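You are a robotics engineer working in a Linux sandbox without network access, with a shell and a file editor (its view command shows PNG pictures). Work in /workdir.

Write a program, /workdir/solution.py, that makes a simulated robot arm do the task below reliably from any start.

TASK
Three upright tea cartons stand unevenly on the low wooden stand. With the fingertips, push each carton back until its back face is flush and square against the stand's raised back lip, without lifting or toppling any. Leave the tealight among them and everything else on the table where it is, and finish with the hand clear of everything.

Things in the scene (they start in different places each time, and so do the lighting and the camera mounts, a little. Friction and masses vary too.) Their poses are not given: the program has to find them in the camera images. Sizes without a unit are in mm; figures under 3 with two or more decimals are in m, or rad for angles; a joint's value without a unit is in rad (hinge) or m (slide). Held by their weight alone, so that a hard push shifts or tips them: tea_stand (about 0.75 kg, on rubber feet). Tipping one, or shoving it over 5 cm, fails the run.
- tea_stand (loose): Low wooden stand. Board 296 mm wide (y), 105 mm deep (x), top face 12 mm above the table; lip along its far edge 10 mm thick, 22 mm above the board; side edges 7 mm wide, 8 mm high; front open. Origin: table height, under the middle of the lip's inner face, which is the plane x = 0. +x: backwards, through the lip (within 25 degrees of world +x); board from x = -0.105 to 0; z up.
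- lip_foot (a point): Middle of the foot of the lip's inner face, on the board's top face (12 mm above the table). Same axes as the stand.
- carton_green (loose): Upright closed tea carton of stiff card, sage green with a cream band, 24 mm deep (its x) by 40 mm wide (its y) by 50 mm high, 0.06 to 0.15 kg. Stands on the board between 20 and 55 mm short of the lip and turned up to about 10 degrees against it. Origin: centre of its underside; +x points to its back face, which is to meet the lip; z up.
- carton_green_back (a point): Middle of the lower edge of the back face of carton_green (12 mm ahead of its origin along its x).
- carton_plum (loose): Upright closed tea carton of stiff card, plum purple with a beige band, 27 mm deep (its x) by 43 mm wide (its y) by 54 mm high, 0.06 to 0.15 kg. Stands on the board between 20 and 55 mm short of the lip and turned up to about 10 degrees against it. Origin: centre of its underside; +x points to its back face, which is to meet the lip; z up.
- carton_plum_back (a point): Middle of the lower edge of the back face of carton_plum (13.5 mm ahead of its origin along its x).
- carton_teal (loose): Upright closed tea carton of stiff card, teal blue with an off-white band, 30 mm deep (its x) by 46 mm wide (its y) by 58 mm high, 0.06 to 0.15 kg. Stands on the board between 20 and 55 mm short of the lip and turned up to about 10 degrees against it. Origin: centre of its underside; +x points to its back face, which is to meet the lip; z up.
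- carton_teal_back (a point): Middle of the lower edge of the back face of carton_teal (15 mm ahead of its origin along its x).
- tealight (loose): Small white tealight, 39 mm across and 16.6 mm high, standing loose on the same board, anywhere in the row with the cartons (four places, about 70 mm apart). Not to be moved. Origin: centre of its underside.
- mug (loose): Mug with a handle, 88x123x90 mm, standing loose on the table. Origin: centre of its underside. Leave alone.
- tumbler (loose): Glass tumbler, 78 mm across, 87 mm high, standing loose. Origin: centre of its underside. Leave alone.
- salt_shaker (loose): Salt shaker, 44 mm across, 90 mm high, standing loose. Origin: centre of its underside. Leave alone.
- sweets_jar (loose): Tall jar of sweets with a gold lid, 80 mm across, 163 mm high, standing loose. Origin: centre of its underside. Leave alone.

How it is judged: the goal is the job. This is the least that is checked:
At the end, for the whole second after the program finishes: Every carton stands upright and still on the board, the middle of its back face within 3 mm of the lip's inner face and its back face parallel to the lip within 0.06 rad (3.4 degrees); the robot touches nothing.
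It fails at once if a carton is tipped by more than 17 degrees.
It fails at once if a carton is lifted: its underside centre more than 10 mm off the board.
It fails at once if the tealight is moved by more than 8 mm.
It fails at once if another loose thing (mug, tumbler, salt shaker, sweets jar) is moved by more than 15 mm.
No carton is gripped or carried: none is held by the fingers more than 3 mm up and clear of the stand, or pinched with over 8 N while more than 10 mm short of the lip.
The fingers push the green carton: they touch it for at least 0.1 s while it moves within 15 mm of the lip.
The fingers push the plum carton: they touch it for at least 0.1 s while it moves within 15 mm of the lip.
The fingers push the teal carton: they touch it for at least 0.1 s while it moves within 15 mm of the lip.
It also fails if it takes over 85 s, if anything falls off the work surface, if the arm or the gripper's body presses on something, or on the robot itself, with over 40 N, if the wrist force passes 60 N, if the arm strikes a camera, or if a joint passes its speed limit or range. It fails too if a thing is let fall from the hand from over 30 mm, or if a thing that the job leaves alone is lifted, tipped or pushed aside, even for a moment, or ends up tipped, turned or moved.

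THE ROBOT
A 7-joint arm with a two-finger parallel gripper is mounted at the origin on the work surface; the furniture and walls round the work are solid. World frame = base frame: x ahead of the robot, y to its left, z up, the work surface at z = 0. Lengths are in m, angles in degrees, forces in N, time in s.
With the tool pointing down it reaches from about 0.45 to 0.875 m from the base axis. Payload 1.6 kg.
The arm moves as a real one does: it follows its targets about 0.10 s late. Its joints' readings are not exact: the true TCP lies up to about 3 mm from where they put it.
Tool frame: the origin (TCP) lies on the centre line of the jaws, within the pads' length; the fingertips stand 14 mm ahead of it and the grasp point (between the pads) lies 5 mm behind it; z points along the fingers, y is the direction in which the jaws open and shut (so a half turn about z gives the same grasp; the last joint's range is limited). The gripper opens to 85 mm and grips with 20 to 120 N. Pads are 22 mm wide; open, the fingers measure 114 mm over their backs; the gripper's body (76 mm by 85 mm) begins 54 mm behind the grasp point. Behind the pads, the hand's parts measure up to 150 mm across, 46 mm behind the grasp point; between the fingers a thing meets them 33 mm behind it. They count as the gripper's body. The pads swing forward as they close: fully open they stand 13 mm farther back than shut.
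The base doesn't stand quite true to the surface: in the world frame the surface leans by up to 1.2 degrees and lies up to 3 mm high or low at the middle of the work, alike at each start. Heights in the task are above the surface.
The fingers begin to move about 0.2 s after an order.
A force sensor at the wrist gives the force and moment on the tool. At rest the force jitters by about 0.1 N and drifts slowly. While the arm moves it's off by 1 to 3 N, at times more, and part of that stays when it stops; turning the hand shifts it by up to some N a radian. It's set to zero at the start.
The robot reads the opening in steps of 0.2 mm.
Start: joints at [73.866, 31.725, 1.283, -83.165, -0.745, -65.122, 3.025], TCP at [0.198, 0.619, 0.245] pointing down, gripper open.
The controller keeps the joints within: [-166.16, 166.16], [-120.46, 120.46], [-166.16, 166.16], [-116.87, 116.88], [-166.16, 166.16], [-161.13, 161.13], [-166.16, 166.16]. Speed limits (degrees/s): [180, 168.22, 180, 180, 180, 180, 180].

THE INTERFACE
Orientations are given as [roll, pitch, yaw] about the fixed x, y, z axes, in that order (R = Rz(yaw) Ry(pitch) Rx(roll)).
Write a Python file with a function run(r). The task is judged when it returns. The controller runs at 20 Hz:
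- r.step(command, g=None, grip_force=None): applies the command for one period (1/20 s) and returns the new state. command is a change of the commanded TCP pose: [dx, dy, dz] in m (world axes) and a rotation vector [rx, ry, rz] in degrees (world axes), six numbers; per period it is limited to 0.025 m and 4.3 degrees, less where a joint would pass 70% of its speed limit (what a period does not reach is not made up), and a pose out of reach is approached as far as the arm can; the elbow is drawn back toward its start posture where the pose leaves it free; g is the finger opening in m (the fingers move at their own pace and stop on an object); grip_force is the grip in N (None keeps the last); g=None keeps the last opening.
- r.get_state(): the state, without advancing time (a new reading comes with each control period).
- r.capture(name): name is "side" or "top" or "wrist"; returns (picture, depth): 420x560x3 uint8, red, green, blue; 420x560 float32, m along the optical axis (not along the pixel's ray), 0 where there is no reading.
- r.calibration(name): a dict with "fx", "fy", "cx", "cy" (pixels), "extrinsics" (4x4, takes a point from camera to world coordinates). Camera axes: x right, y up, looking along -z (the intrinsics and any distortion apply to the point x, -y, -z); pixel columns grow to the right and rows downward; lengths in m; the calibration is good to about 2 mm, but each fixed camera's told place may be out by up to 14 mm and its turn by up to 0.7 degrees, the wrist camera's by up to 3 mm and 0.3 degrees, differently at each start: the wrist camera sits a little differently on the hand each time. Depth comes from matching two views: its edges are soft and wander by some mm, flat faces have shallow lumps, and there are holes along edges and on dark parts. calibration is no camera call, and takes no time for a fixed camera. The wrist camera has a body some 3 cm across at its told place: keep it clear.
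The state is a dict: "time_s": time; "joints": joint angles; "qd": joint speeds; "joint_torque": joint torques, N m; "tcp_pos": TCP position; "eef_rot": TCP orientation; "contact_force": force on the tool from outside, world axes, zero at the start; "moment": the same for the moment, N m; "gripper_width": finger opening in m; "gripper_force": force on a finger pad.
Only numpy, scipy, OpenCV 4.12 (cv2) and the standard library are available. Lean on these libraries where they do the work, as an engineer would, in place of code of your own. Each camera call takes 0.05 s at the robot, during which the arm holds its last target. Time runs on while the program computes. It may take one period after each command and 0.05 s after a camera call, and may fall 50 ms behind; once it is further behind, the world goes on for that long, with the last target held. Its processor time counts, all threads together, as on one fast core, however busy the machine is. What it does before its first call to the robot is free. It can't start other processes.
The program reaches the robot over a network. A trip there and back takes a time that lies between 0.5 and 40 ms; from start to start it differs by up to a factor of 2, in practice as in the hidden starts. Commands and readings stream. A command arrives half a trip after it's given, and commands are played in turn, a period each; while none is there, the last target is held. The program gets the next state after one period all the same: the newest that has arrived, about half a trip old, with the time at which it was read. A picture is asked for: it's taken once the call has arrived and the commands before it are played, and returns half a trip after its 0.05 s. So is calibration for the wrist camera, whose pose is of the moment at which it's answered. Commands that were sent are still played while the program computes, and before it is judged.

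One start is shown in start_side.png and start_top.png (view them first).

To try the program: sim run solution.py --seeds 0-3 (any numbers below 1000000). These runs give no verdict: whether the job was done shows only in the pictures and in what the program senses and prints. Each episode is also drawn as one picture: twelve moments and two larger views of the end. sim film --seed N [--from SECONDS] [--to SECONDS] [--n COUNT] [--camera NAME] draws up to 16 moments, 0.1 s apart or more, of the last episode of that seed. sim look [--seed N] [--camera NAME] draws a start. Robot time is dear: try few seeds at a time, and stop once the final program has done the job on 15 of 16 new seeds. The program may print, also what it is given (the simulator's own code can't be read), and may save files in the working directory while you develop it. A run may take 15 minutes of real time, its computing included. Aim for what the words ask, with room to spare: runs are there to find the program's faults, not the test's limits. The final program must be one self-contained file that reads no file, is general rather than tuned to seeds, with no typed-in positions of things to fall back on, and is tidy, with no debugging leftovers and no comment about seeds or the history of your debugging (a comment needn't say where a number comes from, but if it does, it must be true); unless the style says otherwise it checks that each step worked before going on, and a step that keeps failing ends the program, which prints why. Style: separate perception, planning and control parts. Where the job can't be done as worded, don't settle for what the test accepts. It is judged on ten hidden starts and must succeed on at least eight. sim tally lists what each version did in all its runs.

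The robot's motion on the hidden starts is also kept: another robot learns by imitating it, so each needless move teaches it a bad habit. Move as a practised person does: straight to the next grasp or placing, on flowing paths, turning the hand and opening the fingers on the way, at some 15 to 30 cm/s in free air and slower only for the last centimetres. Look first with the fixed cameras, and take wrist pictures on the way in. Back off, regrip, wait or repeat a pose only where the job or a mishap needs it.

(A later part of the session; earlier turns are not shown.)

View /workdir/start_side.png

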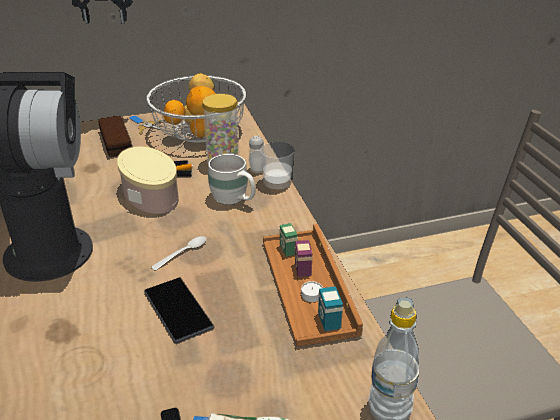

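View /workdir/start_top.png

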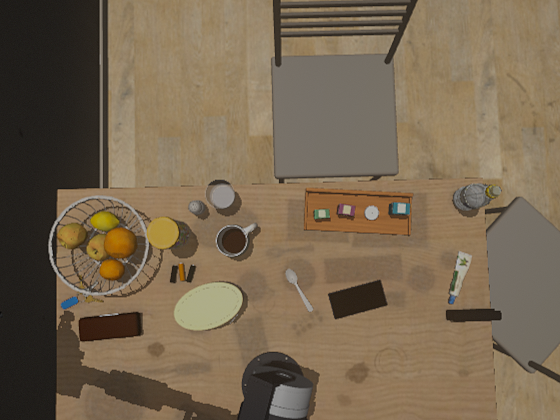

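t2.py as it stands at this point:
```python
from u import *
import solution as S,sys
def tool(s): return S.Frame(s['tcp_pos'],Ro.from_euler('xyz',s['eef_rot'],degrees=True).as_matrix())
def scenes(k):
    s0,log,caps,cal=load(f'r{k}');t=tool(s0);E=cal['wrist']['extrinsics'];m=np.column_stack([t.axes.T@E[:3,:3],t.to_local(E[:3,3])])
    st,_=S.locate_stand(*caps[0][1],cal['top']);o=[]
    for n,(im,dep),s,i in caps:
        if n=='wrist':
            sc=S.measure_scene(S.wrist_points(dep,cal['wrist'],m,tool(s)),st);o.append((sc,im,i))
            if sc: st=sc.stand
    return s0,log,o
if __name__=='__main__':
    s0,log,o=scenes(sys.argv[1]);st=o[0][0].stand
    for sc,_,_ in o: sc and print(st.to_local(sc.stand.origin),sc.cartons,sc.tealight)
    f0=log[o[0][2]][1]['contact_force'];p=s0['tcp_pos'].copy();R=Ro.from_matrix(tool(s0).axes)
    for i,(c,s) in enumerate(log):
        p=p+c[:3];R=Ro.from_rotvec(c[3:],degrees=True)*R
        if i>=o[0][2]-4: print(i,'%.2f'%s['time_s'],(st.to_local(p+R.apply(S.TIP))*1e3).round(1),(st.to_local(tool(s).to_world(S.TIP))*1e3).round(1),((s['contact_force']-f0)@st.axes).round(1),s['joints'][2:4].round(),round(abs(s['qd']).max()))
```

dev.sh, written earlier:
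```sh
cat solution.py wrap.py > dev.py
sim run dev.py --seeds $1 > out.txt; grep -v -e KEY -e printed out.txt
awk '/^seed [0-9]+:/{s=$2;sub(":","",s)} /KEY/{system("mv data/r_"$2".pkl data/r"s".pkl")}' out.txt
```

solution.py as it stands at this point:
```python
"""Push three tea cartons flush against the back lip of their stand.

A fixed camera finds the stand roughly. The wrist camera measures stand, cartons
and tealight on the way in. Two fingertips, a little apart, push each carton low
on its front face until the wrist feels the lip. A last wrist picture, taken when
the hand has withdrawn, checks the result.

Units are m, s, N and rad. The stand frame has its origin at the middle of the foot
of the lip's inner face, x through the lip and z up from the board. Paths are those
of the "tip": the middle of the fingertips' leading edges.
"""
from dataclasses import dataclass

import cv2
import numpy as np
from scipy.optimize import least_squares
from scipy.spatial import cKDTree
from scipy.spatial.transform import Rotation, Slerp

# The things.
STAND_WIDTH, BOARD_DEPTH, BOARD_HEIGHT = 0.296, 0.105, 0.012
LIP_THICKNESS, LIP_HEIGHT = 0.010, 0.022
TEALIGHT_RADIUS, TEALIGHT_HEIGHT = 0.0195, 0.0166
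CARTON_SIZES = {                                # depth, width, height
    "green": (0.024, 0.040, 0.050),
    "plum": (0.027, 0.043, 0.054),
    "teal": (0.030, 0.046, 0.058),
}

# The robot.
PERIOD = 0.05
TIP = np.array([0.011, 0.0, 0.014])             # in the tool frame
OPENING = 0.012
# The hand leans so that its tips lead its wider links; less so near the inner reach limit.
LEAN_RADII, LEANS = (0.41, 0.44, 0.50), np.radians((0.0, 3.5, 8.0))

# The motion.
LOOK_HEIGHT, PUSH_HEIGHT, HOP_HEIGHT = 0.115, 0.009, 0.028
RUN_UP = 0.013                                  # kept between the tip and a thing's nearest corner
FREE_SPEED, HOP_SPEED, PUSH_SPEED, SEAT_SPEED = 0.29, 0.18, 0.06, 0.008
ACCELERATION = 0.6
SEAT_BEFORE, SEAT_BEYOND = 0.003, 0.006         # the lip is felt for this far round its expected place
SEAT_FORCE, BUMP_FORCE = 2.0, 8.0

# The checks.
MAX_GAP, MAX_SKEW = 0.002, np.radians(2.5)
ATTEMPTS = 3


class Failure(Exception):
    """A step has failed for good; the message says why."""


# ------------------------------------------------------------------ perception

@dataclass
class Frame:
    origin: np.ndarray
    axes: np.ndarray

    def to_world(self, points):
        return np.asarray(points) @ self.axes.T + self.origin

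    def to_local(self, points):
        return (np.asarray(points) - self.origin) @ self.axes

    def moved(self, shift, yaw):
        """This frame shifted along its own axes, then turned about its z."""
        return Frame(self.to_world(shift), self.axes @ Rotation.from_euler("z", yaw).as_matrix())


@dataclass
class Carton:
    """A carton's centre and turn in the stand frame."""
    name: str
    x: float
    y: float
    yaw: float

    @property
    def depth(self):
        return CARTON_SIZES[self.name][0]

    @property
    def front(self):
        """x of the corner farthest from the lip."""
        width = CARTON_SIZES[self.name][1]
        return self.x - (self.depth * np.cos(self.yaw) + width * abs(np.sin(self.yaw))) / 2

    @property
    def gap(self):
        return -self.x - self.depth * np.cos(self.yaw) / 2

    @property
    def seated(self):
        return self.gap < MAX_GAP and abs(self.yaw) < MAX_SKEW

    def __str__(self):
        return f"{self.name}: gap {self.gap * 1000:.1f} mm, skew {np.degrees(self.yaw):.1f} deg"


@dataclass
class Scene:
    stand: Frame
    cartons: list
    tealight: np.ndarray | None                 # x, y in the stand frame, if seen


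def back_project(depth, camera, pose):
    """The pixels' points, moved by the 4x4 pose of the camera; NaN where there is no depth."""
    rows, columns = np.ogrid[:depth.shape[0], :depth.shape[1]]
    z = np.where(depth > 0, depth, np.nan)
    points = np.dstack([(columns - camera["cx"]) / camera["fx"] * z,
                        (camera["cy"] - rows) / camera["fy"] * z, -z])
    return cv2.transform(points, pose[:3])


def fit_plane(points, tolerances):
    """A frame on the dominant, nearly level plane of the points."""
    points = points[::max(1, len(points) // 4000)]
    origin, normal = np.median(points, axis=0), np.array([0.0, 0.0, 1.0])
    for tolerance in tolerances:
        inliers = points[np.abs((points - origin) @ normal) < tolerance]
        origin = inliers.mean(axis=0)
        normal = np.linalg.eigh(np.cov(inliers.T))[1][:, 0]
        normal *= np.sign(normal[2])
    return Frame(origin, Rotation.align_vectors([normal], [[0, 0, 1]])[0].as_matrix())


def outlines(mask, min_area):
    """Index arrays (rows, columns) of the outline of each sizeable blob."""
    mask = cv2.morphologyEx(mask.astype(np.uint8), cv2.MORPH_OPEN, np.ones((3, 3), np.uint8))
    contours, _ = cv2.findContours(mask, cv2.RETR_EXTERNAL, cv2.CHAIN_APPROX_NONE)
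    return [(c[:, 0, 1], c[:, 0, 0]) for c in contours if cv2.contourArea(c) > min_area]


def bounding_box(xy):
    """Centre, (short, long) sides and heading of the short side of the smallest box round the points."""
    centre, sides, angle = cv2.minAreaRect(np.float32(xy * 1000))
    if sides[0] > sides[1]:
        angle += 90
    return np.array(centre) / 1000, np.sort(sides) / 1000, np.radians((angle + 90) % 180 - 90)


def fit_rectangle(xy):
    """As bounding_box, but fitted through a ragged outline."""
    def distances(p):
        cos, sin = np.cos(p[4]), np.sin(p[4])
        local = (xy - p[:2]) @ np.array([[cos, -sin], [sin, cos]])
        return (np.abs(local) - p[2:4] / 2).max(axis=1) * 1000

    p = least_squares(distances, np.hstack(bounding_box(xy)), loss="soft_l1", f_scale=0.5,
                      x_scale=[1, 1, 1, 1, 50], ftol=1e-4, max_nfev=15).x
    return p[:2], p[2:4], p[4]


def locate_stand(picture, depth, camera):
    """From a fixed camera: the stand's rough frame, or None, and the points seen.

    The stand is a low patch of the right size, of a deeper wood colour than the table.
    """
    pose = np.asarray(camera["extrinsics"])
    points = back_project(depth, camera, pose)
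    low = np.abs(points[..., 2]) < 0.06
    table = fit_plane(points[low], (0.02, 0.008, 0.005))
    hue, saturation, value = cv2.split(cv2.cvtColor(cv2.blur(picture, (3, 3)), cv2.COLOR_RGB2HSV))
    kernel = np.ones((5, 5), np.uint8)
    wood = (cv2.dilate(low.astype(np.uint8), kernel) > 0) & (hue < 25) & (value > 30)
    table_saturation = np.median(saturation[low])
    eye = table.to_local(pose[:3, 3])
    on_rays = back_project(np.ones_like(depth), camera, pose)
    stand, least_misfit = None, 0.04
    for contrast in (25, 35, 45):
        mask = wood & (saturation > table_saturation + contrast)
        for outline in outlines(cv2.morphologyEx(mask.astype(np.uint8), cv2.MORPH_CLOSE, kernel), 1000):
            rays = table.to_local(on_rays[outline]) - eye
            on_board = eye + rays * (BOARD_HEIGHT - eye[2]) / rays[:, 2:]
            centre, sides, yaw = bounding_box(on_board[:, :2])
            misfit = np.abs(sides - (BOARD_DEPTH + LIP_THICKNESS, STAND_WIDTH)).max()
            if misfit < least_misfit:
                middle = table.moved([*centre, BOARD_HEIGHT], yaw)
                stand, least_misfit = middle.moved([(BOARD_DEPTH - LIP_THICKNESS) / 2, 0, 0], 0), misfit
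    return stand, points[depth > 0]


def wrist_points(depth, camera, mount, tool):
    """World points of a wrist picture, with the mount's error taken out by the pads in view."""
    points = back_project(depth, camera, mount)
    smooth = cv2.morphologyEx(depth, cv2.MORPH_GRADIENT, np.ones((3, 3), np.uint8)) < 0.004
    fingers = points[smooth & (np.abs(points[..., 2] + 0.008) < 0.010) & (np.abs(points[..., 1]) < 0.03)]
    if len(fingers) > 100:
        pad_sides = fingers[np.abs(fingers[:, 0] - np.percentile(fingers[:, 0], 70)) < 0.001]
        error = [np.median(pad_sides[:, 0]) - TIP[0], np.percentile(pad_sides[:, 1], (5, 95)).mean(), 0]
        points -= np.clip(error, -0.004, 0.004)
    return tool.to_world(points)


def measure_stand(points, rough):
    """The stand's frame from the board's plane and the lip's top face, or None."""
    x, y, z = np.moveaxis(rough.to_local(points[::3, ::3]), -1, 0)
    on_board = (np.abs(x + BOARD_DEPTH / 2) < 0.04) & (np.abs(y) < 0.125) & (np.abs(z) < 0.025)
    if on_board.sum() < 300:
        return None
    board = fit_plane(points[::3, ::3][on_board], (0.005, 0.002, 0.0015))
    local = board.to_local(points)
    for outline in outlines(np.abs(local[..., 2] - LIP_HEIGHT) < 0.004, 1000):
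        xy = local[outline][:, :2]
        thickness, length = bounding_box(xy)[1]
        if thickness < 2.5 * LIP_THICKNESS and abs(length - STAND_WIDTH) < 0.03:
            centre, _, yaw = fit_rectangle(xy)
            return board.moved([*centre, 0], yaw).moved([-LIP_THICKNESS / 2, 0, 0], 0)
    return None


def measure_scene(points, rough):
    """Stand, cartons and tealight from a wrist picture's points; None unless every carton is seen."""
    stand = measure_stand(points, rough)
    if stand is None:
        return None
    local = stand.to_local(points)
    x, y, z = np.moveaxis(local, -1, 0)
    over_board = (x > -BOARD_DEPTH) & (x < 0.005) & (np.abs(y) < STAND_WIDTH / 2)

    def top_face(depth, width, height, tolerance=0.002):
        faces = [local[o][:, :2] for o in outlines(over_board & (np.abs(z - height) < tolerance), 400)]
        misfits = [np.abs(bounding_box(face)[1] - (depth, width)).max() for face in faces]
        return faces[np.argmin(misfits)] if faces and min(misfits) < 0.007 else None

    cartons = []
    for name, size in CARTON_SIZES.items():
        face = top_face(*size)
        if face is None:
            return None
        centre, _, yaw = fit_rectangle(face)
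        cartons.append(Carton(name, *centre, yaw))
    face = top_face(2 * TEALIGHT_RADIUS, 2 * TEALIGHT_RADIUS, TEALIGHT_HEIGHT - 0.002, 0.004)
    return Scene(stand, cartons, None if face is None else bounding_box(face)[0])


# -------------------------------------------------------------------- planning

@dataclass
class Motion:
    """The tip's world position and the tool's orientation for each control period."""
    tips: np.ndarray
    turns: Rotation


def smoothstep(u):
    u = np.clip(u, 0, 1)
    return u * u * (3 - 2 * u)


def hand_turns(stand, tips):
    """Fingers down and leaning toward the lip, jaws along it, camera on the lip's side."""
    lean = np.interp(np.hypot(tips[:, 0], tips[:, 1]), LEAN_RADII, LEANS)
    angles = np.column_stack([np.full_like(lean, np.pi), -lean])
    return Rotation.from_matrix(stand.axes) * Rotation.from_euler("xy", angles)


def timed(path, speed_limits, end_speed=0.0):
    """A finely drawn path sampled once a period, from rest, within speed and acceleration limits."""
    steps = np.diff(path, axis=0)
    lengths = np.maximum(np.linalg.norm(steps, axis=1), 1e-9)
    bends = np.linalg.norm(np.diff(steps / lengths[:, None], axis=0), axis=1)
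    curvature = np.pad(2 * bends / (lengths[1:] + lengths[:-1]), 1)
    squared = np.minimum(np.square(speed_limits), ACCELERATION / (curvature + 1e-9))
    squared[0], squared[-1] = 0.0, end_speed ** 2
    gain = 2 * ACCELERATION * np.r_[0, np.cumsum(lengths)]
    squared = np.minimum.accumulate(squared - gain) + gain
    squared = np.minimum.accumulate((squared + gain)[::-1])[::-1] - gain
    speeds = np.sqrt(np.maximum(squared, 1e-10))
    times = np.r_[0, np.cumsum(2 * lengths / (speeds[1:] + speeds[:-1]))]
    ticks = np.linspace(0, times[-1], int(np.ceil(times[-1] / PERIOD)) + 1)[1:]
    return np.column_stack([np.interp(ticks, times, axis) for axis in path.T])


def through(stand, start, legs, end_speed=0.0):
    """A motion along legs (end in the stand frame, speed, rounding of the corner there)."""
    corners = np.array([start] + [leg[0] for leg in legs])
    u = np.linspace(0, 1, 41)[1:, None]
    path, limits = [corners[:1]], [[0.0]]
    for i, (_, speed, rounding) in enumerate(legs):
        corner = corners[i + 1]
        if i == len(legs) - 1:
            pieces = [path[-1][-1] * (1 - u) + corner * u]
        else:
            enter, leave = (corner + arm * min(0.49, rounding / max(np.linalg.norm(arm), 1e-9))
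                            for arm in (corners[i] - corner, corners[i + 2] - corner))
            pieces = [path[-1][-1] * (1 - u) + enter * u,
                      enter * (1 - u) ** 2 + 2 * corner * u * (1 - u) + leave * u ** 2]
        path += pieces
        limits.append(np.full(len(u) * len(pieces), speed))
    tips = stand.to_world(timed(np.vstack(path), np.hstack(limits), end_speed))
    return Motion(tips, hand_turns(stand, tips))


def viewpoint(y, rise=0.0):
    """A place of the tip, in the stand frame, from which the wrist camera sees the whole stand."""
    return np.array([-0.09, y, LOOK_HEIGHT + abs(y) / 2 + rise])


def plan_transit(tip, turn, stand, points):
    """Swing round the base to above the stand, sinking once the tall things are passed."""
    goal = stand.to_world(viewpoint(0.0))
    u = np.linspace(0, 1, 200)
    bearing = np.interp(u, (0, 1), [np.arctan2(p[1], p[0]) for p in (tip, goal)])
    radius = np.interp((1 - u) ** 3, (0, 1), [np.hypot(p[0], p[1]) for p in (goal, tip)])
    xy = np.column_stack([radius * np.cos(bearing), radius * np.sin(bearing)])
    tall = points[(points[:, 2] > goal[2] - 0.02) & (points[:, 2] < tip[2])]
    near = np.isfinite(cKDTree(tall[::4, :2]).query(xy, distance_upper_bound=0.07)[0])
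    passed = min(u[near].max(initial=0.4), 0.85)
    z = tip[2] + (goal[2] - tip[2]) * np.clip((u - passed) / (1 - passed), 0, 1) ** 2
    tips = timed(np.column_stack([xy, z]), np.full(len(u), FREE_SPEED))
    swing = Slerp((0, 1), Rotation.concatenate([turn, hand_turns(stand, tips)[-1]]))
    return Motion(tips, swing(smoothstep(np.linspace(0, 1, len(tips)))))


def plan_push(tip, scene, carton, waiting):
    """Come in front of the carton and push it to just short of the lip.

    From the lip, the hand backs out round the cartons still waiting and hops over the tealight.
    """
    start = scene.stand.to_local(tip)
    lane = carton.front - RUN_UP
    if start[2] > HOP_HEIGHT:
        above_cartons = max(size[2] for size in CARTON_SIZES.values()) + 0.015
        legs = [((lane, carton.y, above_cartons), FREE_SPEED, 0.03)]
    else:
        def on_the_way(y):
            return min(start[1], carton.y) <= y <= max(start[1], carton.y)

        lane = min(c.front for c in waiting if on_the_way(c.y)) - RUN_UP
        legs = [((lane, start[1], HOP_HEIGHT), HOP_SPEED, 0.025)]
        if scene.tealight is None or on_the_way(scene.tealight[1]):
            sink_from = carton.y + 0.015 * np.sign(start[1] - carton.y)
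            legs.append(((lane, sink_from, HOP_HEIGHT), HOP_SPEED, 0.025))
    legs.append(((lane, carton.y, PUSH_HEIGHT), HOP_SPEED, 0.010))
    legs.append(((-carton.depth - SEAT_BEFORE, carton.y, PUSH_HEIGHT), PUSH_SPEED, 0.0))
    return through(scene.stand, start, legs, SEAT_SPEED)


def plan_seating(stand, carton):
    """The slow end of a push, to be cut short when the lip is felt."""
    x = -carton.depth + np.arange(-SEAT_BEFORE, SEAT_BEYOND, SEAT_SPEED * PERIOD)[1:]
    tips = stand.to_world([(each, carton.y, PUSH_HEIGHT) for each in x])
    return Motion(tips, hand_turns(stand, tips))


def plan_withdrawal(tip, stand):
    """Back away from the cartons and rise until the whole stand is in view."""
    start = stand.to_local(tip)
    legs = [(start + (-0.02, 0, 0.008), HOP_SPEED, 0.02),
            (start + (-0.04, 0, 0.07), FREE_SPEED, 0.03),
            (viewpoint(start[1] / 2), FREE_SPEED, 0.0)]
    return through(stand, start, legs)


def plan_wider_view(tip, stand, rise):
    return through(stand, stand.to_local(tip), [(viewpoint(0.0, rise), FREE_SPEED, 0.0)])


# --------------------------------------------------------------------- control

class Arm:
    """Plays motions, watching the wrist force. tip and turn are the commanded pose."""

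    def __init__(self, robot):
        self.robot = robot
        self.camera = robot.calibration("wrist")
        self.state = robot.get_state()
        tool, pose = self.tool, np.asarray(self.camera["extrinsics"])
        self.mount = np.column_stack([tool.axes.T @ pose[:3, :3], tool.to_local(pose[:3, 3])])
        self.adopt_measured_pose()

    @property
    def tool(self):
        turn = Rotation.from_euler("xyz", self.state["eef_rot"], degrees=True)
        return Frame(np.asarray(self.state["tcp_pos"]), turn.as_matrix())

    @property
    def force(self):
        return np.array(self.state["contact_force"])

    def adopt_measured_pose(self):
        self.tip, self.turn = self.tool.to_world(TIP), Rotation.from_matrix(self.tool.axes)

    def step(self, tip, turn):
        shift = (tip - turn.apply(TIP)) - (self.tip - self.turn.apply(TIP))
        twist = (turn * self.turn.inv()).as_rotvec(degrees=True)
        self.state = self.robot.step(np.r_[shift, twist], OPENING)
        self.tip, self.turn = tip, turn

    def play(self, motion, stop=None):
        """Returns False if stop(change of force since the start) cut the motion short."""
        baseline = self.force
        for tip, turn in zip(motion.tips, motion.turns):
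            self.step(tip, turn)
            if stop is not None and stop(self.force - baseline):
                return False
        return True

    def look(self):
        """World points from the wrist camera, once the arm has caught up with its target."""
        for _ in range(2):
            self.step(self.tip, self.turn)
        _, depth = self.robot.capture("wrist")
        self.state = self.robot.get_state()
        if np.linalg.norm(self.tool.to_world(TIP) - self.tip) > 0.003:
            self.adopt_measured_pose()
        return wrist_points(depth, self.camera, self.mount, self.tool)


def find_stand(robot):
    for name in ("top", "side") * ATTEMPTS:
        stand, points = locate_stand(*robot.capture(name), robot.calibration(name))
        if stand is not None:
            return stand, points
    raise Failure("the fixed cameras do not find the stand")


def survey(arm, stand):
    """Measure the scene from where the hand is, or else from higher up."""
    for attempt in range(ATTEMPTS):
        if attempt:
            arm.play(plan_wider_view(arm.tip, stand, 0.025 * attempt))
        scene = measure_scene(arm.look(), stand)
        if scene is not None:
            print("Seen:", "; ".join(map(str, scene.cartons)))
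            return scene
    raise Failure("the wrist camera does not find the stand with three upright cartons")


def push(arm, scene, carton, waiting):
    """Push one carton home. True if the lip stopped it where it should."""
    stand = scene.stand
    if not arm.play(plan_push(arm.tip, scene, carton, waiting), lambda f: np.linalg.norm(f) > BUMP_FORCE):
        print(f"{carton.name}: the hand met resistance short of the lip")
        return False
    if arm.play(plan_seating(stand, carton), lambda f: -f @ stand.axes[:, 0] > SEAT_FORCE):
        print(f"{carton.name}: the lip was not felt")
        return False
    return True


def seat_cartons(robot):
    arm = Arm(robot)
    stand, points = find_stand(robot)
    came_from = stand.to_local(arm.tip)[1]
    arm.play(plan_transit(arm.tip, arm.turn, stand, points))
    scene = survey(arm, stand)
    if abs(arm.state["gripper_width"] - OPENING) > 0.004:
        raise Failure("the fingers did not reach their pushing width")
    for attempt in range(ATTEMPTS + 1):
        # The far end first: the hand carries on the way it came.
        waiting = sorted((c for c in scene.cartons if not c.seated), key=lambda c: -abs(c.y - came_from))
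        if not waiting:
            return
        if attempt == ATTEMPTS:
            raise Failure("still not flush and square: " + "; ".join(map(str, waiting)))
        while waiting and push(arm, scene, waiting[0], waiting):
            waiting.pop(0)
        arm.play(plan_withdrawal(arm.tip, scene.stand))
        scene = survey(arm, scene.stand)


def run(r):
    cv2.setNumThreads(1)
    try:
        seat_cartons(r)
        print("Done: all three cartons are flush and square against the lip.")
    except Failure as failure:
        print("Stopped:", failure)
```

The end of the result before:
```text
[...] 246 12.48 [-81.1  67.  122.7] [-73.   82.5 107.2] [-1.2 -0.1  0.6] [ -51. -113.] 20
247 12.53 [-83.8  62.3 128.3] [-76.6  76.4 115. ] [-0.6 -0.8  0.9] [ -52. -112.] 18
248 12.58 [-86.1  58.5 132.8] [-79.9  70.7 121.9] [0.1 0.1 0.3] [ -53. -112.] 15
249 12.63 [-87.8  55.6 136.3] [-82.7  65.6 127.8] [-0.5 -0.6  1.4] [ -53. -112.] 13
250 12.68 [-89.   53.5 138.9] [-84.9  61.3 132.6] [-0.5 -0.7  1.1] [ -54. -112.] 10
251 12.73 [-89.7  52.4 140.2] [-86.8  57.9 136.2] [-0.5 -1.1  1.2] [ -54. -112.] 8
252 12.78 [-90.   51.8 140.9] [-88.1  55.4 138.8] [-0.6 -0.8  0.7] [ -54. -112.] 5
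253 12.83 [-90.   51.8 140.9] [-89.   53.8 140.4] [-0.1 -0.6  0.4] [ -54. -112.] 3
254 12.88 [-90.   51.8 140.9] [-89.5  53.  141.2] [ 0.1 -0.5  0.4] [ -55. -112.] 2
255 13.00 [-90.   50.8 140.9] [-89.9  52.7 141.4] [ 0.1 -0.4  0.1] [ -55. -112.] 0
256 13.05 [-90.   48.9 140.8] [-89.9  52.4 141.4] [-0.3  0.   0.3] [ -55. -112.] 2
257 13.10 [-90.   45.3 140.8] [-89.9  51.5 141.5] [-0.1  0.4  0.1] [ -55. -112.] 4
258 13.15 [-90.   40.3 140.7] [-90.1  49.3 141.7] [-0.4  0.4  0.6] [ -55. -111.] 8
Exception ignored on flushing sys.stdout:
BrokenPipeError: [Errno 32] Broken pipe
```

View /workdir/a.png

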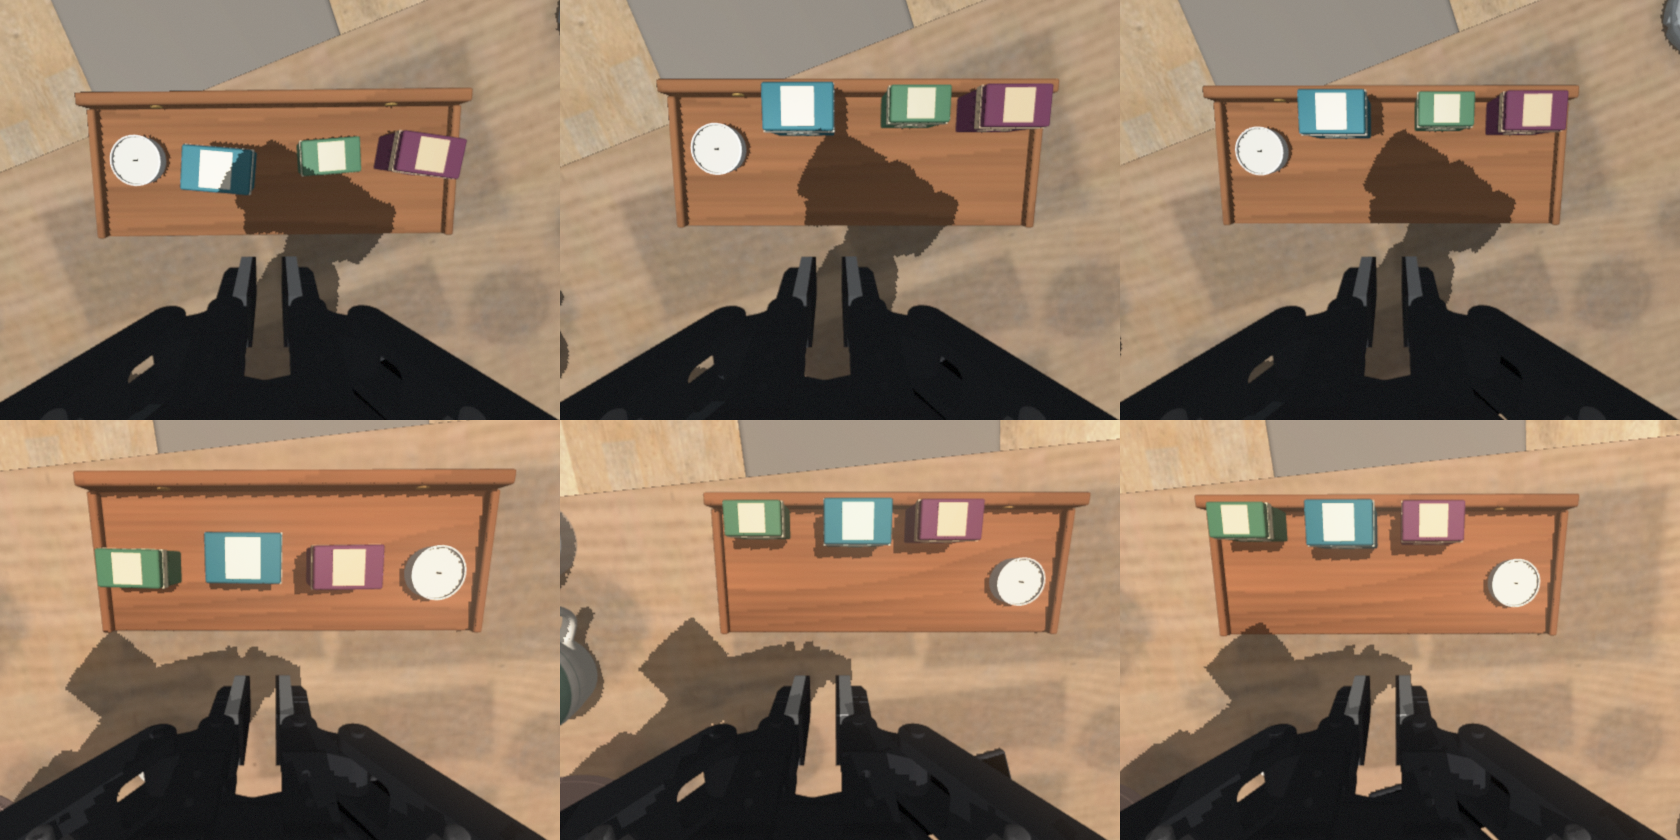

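```bash
cd /workdir; python3 - <<'E'
s=open('solution.py').read()
a=s.index('def measure_stand');b=s.index('def measure_scene')
s=s[:a]+'''def measure_stand(points, rough):
    """The stand's frame from the board's plane and the lip's top face, or None."""
    sparse = rough.to_local(points[::3, ::3])
    on_board = (np.abs(sparse - (-BOARD_DEPTH / 2, 0, 0)) < (0.04, 0.125, 0.03)).all(axis=-1)
    if on_board.sum() < 300:
        return None
    plane = fit_plane(sparse[on_board], (0.005, 0.002, 0.0015))
    foot = plane.to_world(plane.to_local(np.zeros(3)) * (1, 1, 0))
    board = Frame(rough.to_world(foot), rough.axes @ plane.axes)

    x, y, z = np.moveaxis(board.to_local(points), -1, 0)
    near = (np.abs(x) < 0.045) & (np.abs(y) < STAND_WIDTH / 2 + 0.035)
    lip = binary_opening(near & (np.abs(z - LIP_HEIGHT) < 0.003), np.ones((3, 3)))
    # Picture columns in which a carton may hide part of the lip's thickness are left out.
    whole = lip & ~binary_dilation((near & (z > LIP_HEIGHT + 0.006)).any(axis=0), iterations=6)
    if whole.sum() < 300:
        return None
    dy, dx, y0, x0 = cv2.fitLine(np.float32([y[whole], x[whole]]).T * 1000, cv2.DIST_L2, 0, 0, 0)[:, 0]
    along_lip = board.moved([x0 / 1000, y0 / 1000, 0], -np.arctan(dx / dy))
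    ends = np.percentile(along_lip.to_local(points[lip])[:, 1], (0.2, 99.8))
    spread = along_lip.to_local(points[whole])[:, 0].std()
    if spread > 0.4 * LIP_THICKNESS or np.ptp(ends) < 0.7 * STAND_WIDTH:
        return None
    return along_lip.moved([-LIP_THICKNESS / 2, ends.mean(), 0], 0)


'''+s[b:]
s=s.replace("from scipy.optimize","from scipy.ndimage import binary_dilation, binary_opening\nfrom scipy.optimize")
s=s.replace("(np.abs(y) < STAND_WIDTH / 2)\n","(np.abs(y) < STAND_WIDTH / 2 + 0.02)\n")
s=s.replace("OPENING = 0.012\n","OPENING = 0.006\nKNUCKLE_ROOM = OPENING / 2 + 0.037              # wanted on each side of the hand, level with the cartons' tops\n")
s=s.replace("0.115, 0.009, 0.028","0.12, 0.010, 0.030")
s=s.replace('''    @property
    def gap(self):''','''    @property
    def half_span(self):
        """Half of its extent along the lip."""
        return (self.width * np.cos(self.yaw) + self.depth * abs(np.sin(self.yaw))) / 2

    @property
    def gap(self):''')
s=s.replace('''        width = CARTON_SIZES[self.name][1]
        return self.x - (self.depth * np.cos(self.yaw) + width *''','''        return self.x - (self.depth * np.cos(self.yaw) + self.width *''')
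s=s.replace('''    @property
    def front(self):''','''    @property
    def width(self):
        return CARTON_SIZES[self.name][1]

    @property
    def front(self):''')
a=s.index('def viewpoint');b=s.index('def plan_transit')
s=s[:a]+s[b:]
s=s.replace("viewpoint(0.0))","VIEWPOINT)").replace("viewpoint(0.0, rise)","VIEWPOINT + (0, 0, rise)")
s=s.replace("LOOK_HEIGHT, PUSH_HEIGHT, HOP_HEIGHT = 0.12, 0.010, 0.030","VIEWPOINT = np.array([-0.085, 0.0, 0.12])       # from here the wrist camera sees the whole stand\nPUSH_HEIGHT, HOP_HEIGHT = 0.010, 0.030")
a=s.index('def plan_push');b=s.index('def plan_wider_view')
s=s[:a]+'''def push_line(scene, carton):
    """The y to push along: the carton's middle, or just beside it to clear a close neighbour."""
    aside = sum(np.sign(carton.y - other.y) * max(0.0, KNUCKLE_ROOM + other.half_span - abs(carton.y - other.y))
                for other in scene.cartons if other is not carton)
    return carton.y + np.clip(aside, -0.003, 0.003)


def plan_push(tip, scene, carton, waiting):
    """Come in front of the carton and push it to just short of the lip.

    From the lip, the hand backs out round the cartons still waiting and hops over the tealight.
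    """
    start, y = scene.stand.to_local(tip), push_line(scene, carton)
    lane = carton.front - RUN_UP
    if start[2] > HOP_HEIGHT:
        above_cartons = max(size[2] for size in CARTON_SIZES.values()) + 0.015
        legs = [((lane, y, above_cartons), FREE_SPEED, 0.03)]
    else:
        legs = [((lane, start[1], HOP_HEIGHT), HOP_SPEED, 0.025)]
        if scene.tealight is None or min(start[1], y) < scene.tealight[1] < max(start[1], y):
            sink_from = y + 0.015 * np.sign(start[1] - y)
            legs.append(((lane, sink_from, HOP_HEIGHT), HOP_SPEED, 0.025))
    legs.append(((lane, y, PUSH_HEIGHT), HOP_SPEED, 0.010))
    legs.append(((-carton.depth - SEAT_BEFORE, y, PUSH_HEIGHT), PUSH_SPEED, 0.0))
    return through(scene.stand, start, legs, SEAT_SPEED)


def plan_seating(tip, stand):
    """The slow end of a push, to be cut short when the lip is felt."""
    advance = np.arange(0, SEAT_BEFORE + SEAT_BEYOND, SEAT_SPEED * PERIOD)[1:]
    tips = tip + np.outer(advance, stand.axes[:, 0])
    return Motion(tips, hand_turns(stand, tips))


def plan_withdrawal(tip, stand):
    """Back off the carton and rise until the camera, over the lip, has the whole stand in view."""
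    start = stand.to_local(tip)
    legs = [(start + (-0.015, 0, 0.006), HOP_SPEED, 0.02),
            (start + (-0.02, 0, 0.075), FREE_SPEED, 0.03),
            ((-0.045, start[1] / 2, VIEWPOINT[2] + abs(start[1]) / 4), FREE_SPEED, 0.0)]
    return through(stand, start, legs)


'''+s[b:]
s=s.replace('''    else:
        legs = [((lane, start[1], HOP''','''    else:
        passed = [c.front for c in scene.cartons if min(start[1], y) < c.y < max(start[1], y)]
        lane = min(start[0], carton.front, *passed) - RUN_UP
        legs = [((lane, start[1], HOP''')
s=s.replace("round the cartons still waiting and","round the cartons and")
s=s.replace("def plan_push(tip, scene, carton, waiting)","def plan_push(tip, scene, carton)").replace("plan_push(arm.tip, scene, carton, waiting)","plan_push(arm.tip, scene, carton)").replace("def push(arm, scene, carton, waiting)","def push(arm, scene, carton)")
s=s.replace("plan_seating(stand, carton)","plan_seating(arm.tip, stand)")
s=s.replace('''was not felt")
        return False
''','''was not felt")
        return False
    carton.x, carton.yaw = -carton.depth / 2, 0.0
''')
s=s.replace('''        while waiting and push(arm, scene, waiting[0], waiting):
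            waiting.pop(0)
''','''        for carton in waiting:
            if not push(arm, scene, carton):
                break
''')
s=s.replace("0.003, 0.006         #","0.002, 0.007         #")
open('solution.py','w').write(s)
E
cat > t3.py <<'E'
from t2 import *
ims=[]
for k in sys.argv[1:]:
    s0,log,o=scenes(k);a=o[0][0];st=a.stand
    print('seed',k,'stand',st.origin.round(3),'yaw %.1f'%np.degrees(np.arctan2(st.axes[1,0],st.axes[0,0])),'ys',sorted(round(c.y*1e3) for c in a.cartons),'q3 %.0f'%min(l[1]['joints'][2] for l in log))
    T=np.array([st.to_local(tool(s).to_world(S.TIP)) for c,s in log]);F=np.array([s['contact_force']@st.axes for c,s in log]);F-=F[o[0][2]]
    r=[]
    for c in a.cartons:
        m=(abs(T[:,1]-c.y)<.008)&(T[:,2]<.015);r.append('%.1f/%.1fN/z%.1f'%((T[m,0].max()+c.depth)*1e3,-F[m,0].min(),T[m,2].min()*1e3))
    print('   contact',r)
    for sc,im,_ in o[1:]:
        if sc is None: print('   None');continue
        print('   end',[(round(float(c.gap)*1e3,1),round(float(np.degrees(c.yaw)),1)) for c in sc.cartons],'stand',(st.to_local(sc.stand.origin)*1e3).round(1),'%.2f'%np.degrees((st.axes.T@sc.stand.axes)[1,0]),'tealight',None if sc.tealight is None or a.tealight is None else ((sc.tealight-a.tealight)*1e3).round(1))
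    ims.append(cv2.putText(cv2.resize(o[-1][1][110:290,40:540,::-1],None,fx=1.6,fy=1.6),k,(5,25),0,.9,(0,0,255),2))
if len(ims)%2: ims.append(ims[0]*0)
cv2.imwrite('a.png',np.vstack([np.hstack(ims[i:i+2]) for i in range(0,len(ims),2)]))
E
python3 t3.py 0 1 && bash dev.sh 2-5 && python3 t3.py 2 3 4 5
```

View /workdir/a.png

```text
seed 0 stand [ 0.51  -0.282  0.01 ] yaw -20.2 ys [-103, -37, 39] q3 -33
   contact ['1.7/4.4N/z9.5', '1.2/4.2N/z9.3', '2.2/4.2N/z9.6']
   end [(-0.4, 0.7), (-0.1, 0.1), (-0.4, -0.1)] stand [-0.   0.8  0.5] -0.10 tealight [-0.4 -1.7]
   end [(-0.1, -1.4), (0.4, -0.4), (-0.6, 0.1)] stand [-0.1  0.3  0.5] 0.07 tealight [ 0.3 -0.8]
   end [(-0.1, -1.4), (0.8, -0.2), (-0.5, -0.6)] stand [-0.2  0.4  0.5] 0.15 tealight [ 0.6 -0.6]
seed 1 stand [ 0.508 -0.207  0.012] yaw -5.4 ys [-32, 31, 103] q3 -55
   contact ['3.1/5.1N/z9.5', '2.3/4.9N/z9.5', '2.7/5.5N/z9.2']
   end [(-0.9, -0.4), (-0.7, -0.1), (-0.6, 0.9)] stand [0.2 0.2 1. ] 0.05 tealight [0.1 0.2]
   end [(-0.4, -0.4), (-0.4, 0.4), (-0.2, -0.2)] stand [ 0.7 -0.3  0.9] -0.04 tealight [ 0.6 -0. ]
   end [(-0.6, -0.5), (-0.5, 0.7), (-0.5, -0.4)] stand [-0.1  0.3  0.9] 0.06 tealight [0.2 0.6]
seed 2: ran (13.8 s)
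  peaks (forces smoothed over 0.04 s; joint_speed as a share of its limit): {'wrist_N': 5.26, 'joint_speed': 0.21}
    Seen: green: gap 42.2 mm, skew -8.0 deg; plum: gap 36.7 mm, skew -5.6 deg; teal: gap 21.4 mm, skew 2.1 deg
    Seen: green: gap -0.4 mm, skew -0.1 deg; plum: gap 0.3 mm, skew -1.9 deg; teal: gap 1.3 mm, skew -0.1 deg
    Done: all three cartons are flush and square against the lip.
seed 3: ran (15.5 s)
  peaks (forces smoothed over 0.04 s; joint_speed as a share of its limit): {'wrist_N': 4.09, 'joint_speed': 0.22}
    Seen: green: gap 38.1 mm, skew -5.9 deg; plum: gap 45.0 mm, skew -0.3 deg; teal: gap 39.1 mm, skew 8.1 deg
    Seen: green: gap -0.3 mm, skew -0.8 deg; plum: gap -0.6 mm, skew 0.8 deg; teal: gap -0.2 mm, skew -0.0 deg
    Done: all three cartons are flush and square against the lip.
seed 4: ran (13.61 s)
  peaks (forces smoothed over 0.04 s; joint_speed as a share of its limit): {'wrist_N': 6.5, 'joint_speed': 0.21}
    Seen: green: gap 26.5 mm, skew -4.9 deg; plum: gap 31.6 mm, skew -0.6 deg; teal: gap 34.4 mm, skew -1.6 deg
    Seen: green: gap -0.8 mm, skew -1.1 deg; plum: gap -1.1 mm, skew 0.7 deg; teal: gap -0.5 mm, skew 0.2 deg
    Done: all three cartons are flush and square against the lip.
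seed 5: ran (14.5 s)
  peaks (forces smoothed over 0.04 s; joint_speed as a share of its limit): {'wrist_N': 5.46, 'joint_speed': 0.21}
    Seen: green: gap 38.6 mm, skew 7.8 deg; plum: gap 45.5 mm, skew 8.5 deg; teal: gap 26.7 mm, skew -4.1 deg
    Seen: green: gap -0.5 mm, skew -0.4 deg; plum: gap -0.4 mm, skew 0.5 deg; teal: gap 0.7 mm, skew 0.6 deg
    Done: all three cartons are flush and square against the lip.
seed 2 drawn, picture: /workdir/pics/film_13_2.png
seed 3 drawn, picture: /workdir/pics/film_13_3.png
seed 4 drawn, picture: /workdir/pics/film_13_4.png
seed 5 drawn, picture: /workdir/pics/film_13_5.png
4 run
seed 2 stand [ 0.503 -0.279  0.009] yaw -19.3 ys [-103, -33, 36] q3 -35
   contact ['1.4/3.9N/z10.5', '1.4/3.9N/z10.6', '1.2/2.5N/z10.8']
   end [(-0.4, -0.1), (0.3, -1.9), (1.3, -0.1)] stand [ 0.4 -0.7  0.8] 0.38 tealight [0.1 0.8]
seed 3 stand [ 0.499 -0.285  0.011] yaw -11.4 ys [-103, -34, 104] q3 -41
   contact ['2.7/4.1N/z10.6', '2.6/3.0N/z10.4', '2.7/3.8N/z10.0']
   end [(-0.3, -0.8), (-0.6, 0.8), (-0.2, -0.0)] stand [ 1.1 -0.7  0.9] 0.17 tealight [-0.6 -1.2]
seed 4 stand [ 0.517 -0.255  0.007] yaw -19.2 ys [-31, 36, 104] q3 -29
   contact ['2.1/3.3N/z10.5', '2.6/4.9N/z10.5', '1.9/4.9N/z10.6']
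   end [(-0.8, -1.1), (-1.1, 0.7), (-0.5, 0.2)] stand [0.7 0.4 0.8] 0.11 tealight [-0.2  0.1]
seed 5 stand [ 0.502 -0.277  0.009] yaw -12.8 ys [-102, -30, 38] q3 -36
   contact ['2.2/3.0N/z10.6', '2.2/5.0N/z10.5', '2.4/4.0N/z10.2']
   end [(-0.5, -0.4), (-0.4, 0.5), (0.7, 0.6)] stand [ 0.9 -0.4  1.1] 0.20 tealight [-0.7  0. ]
```

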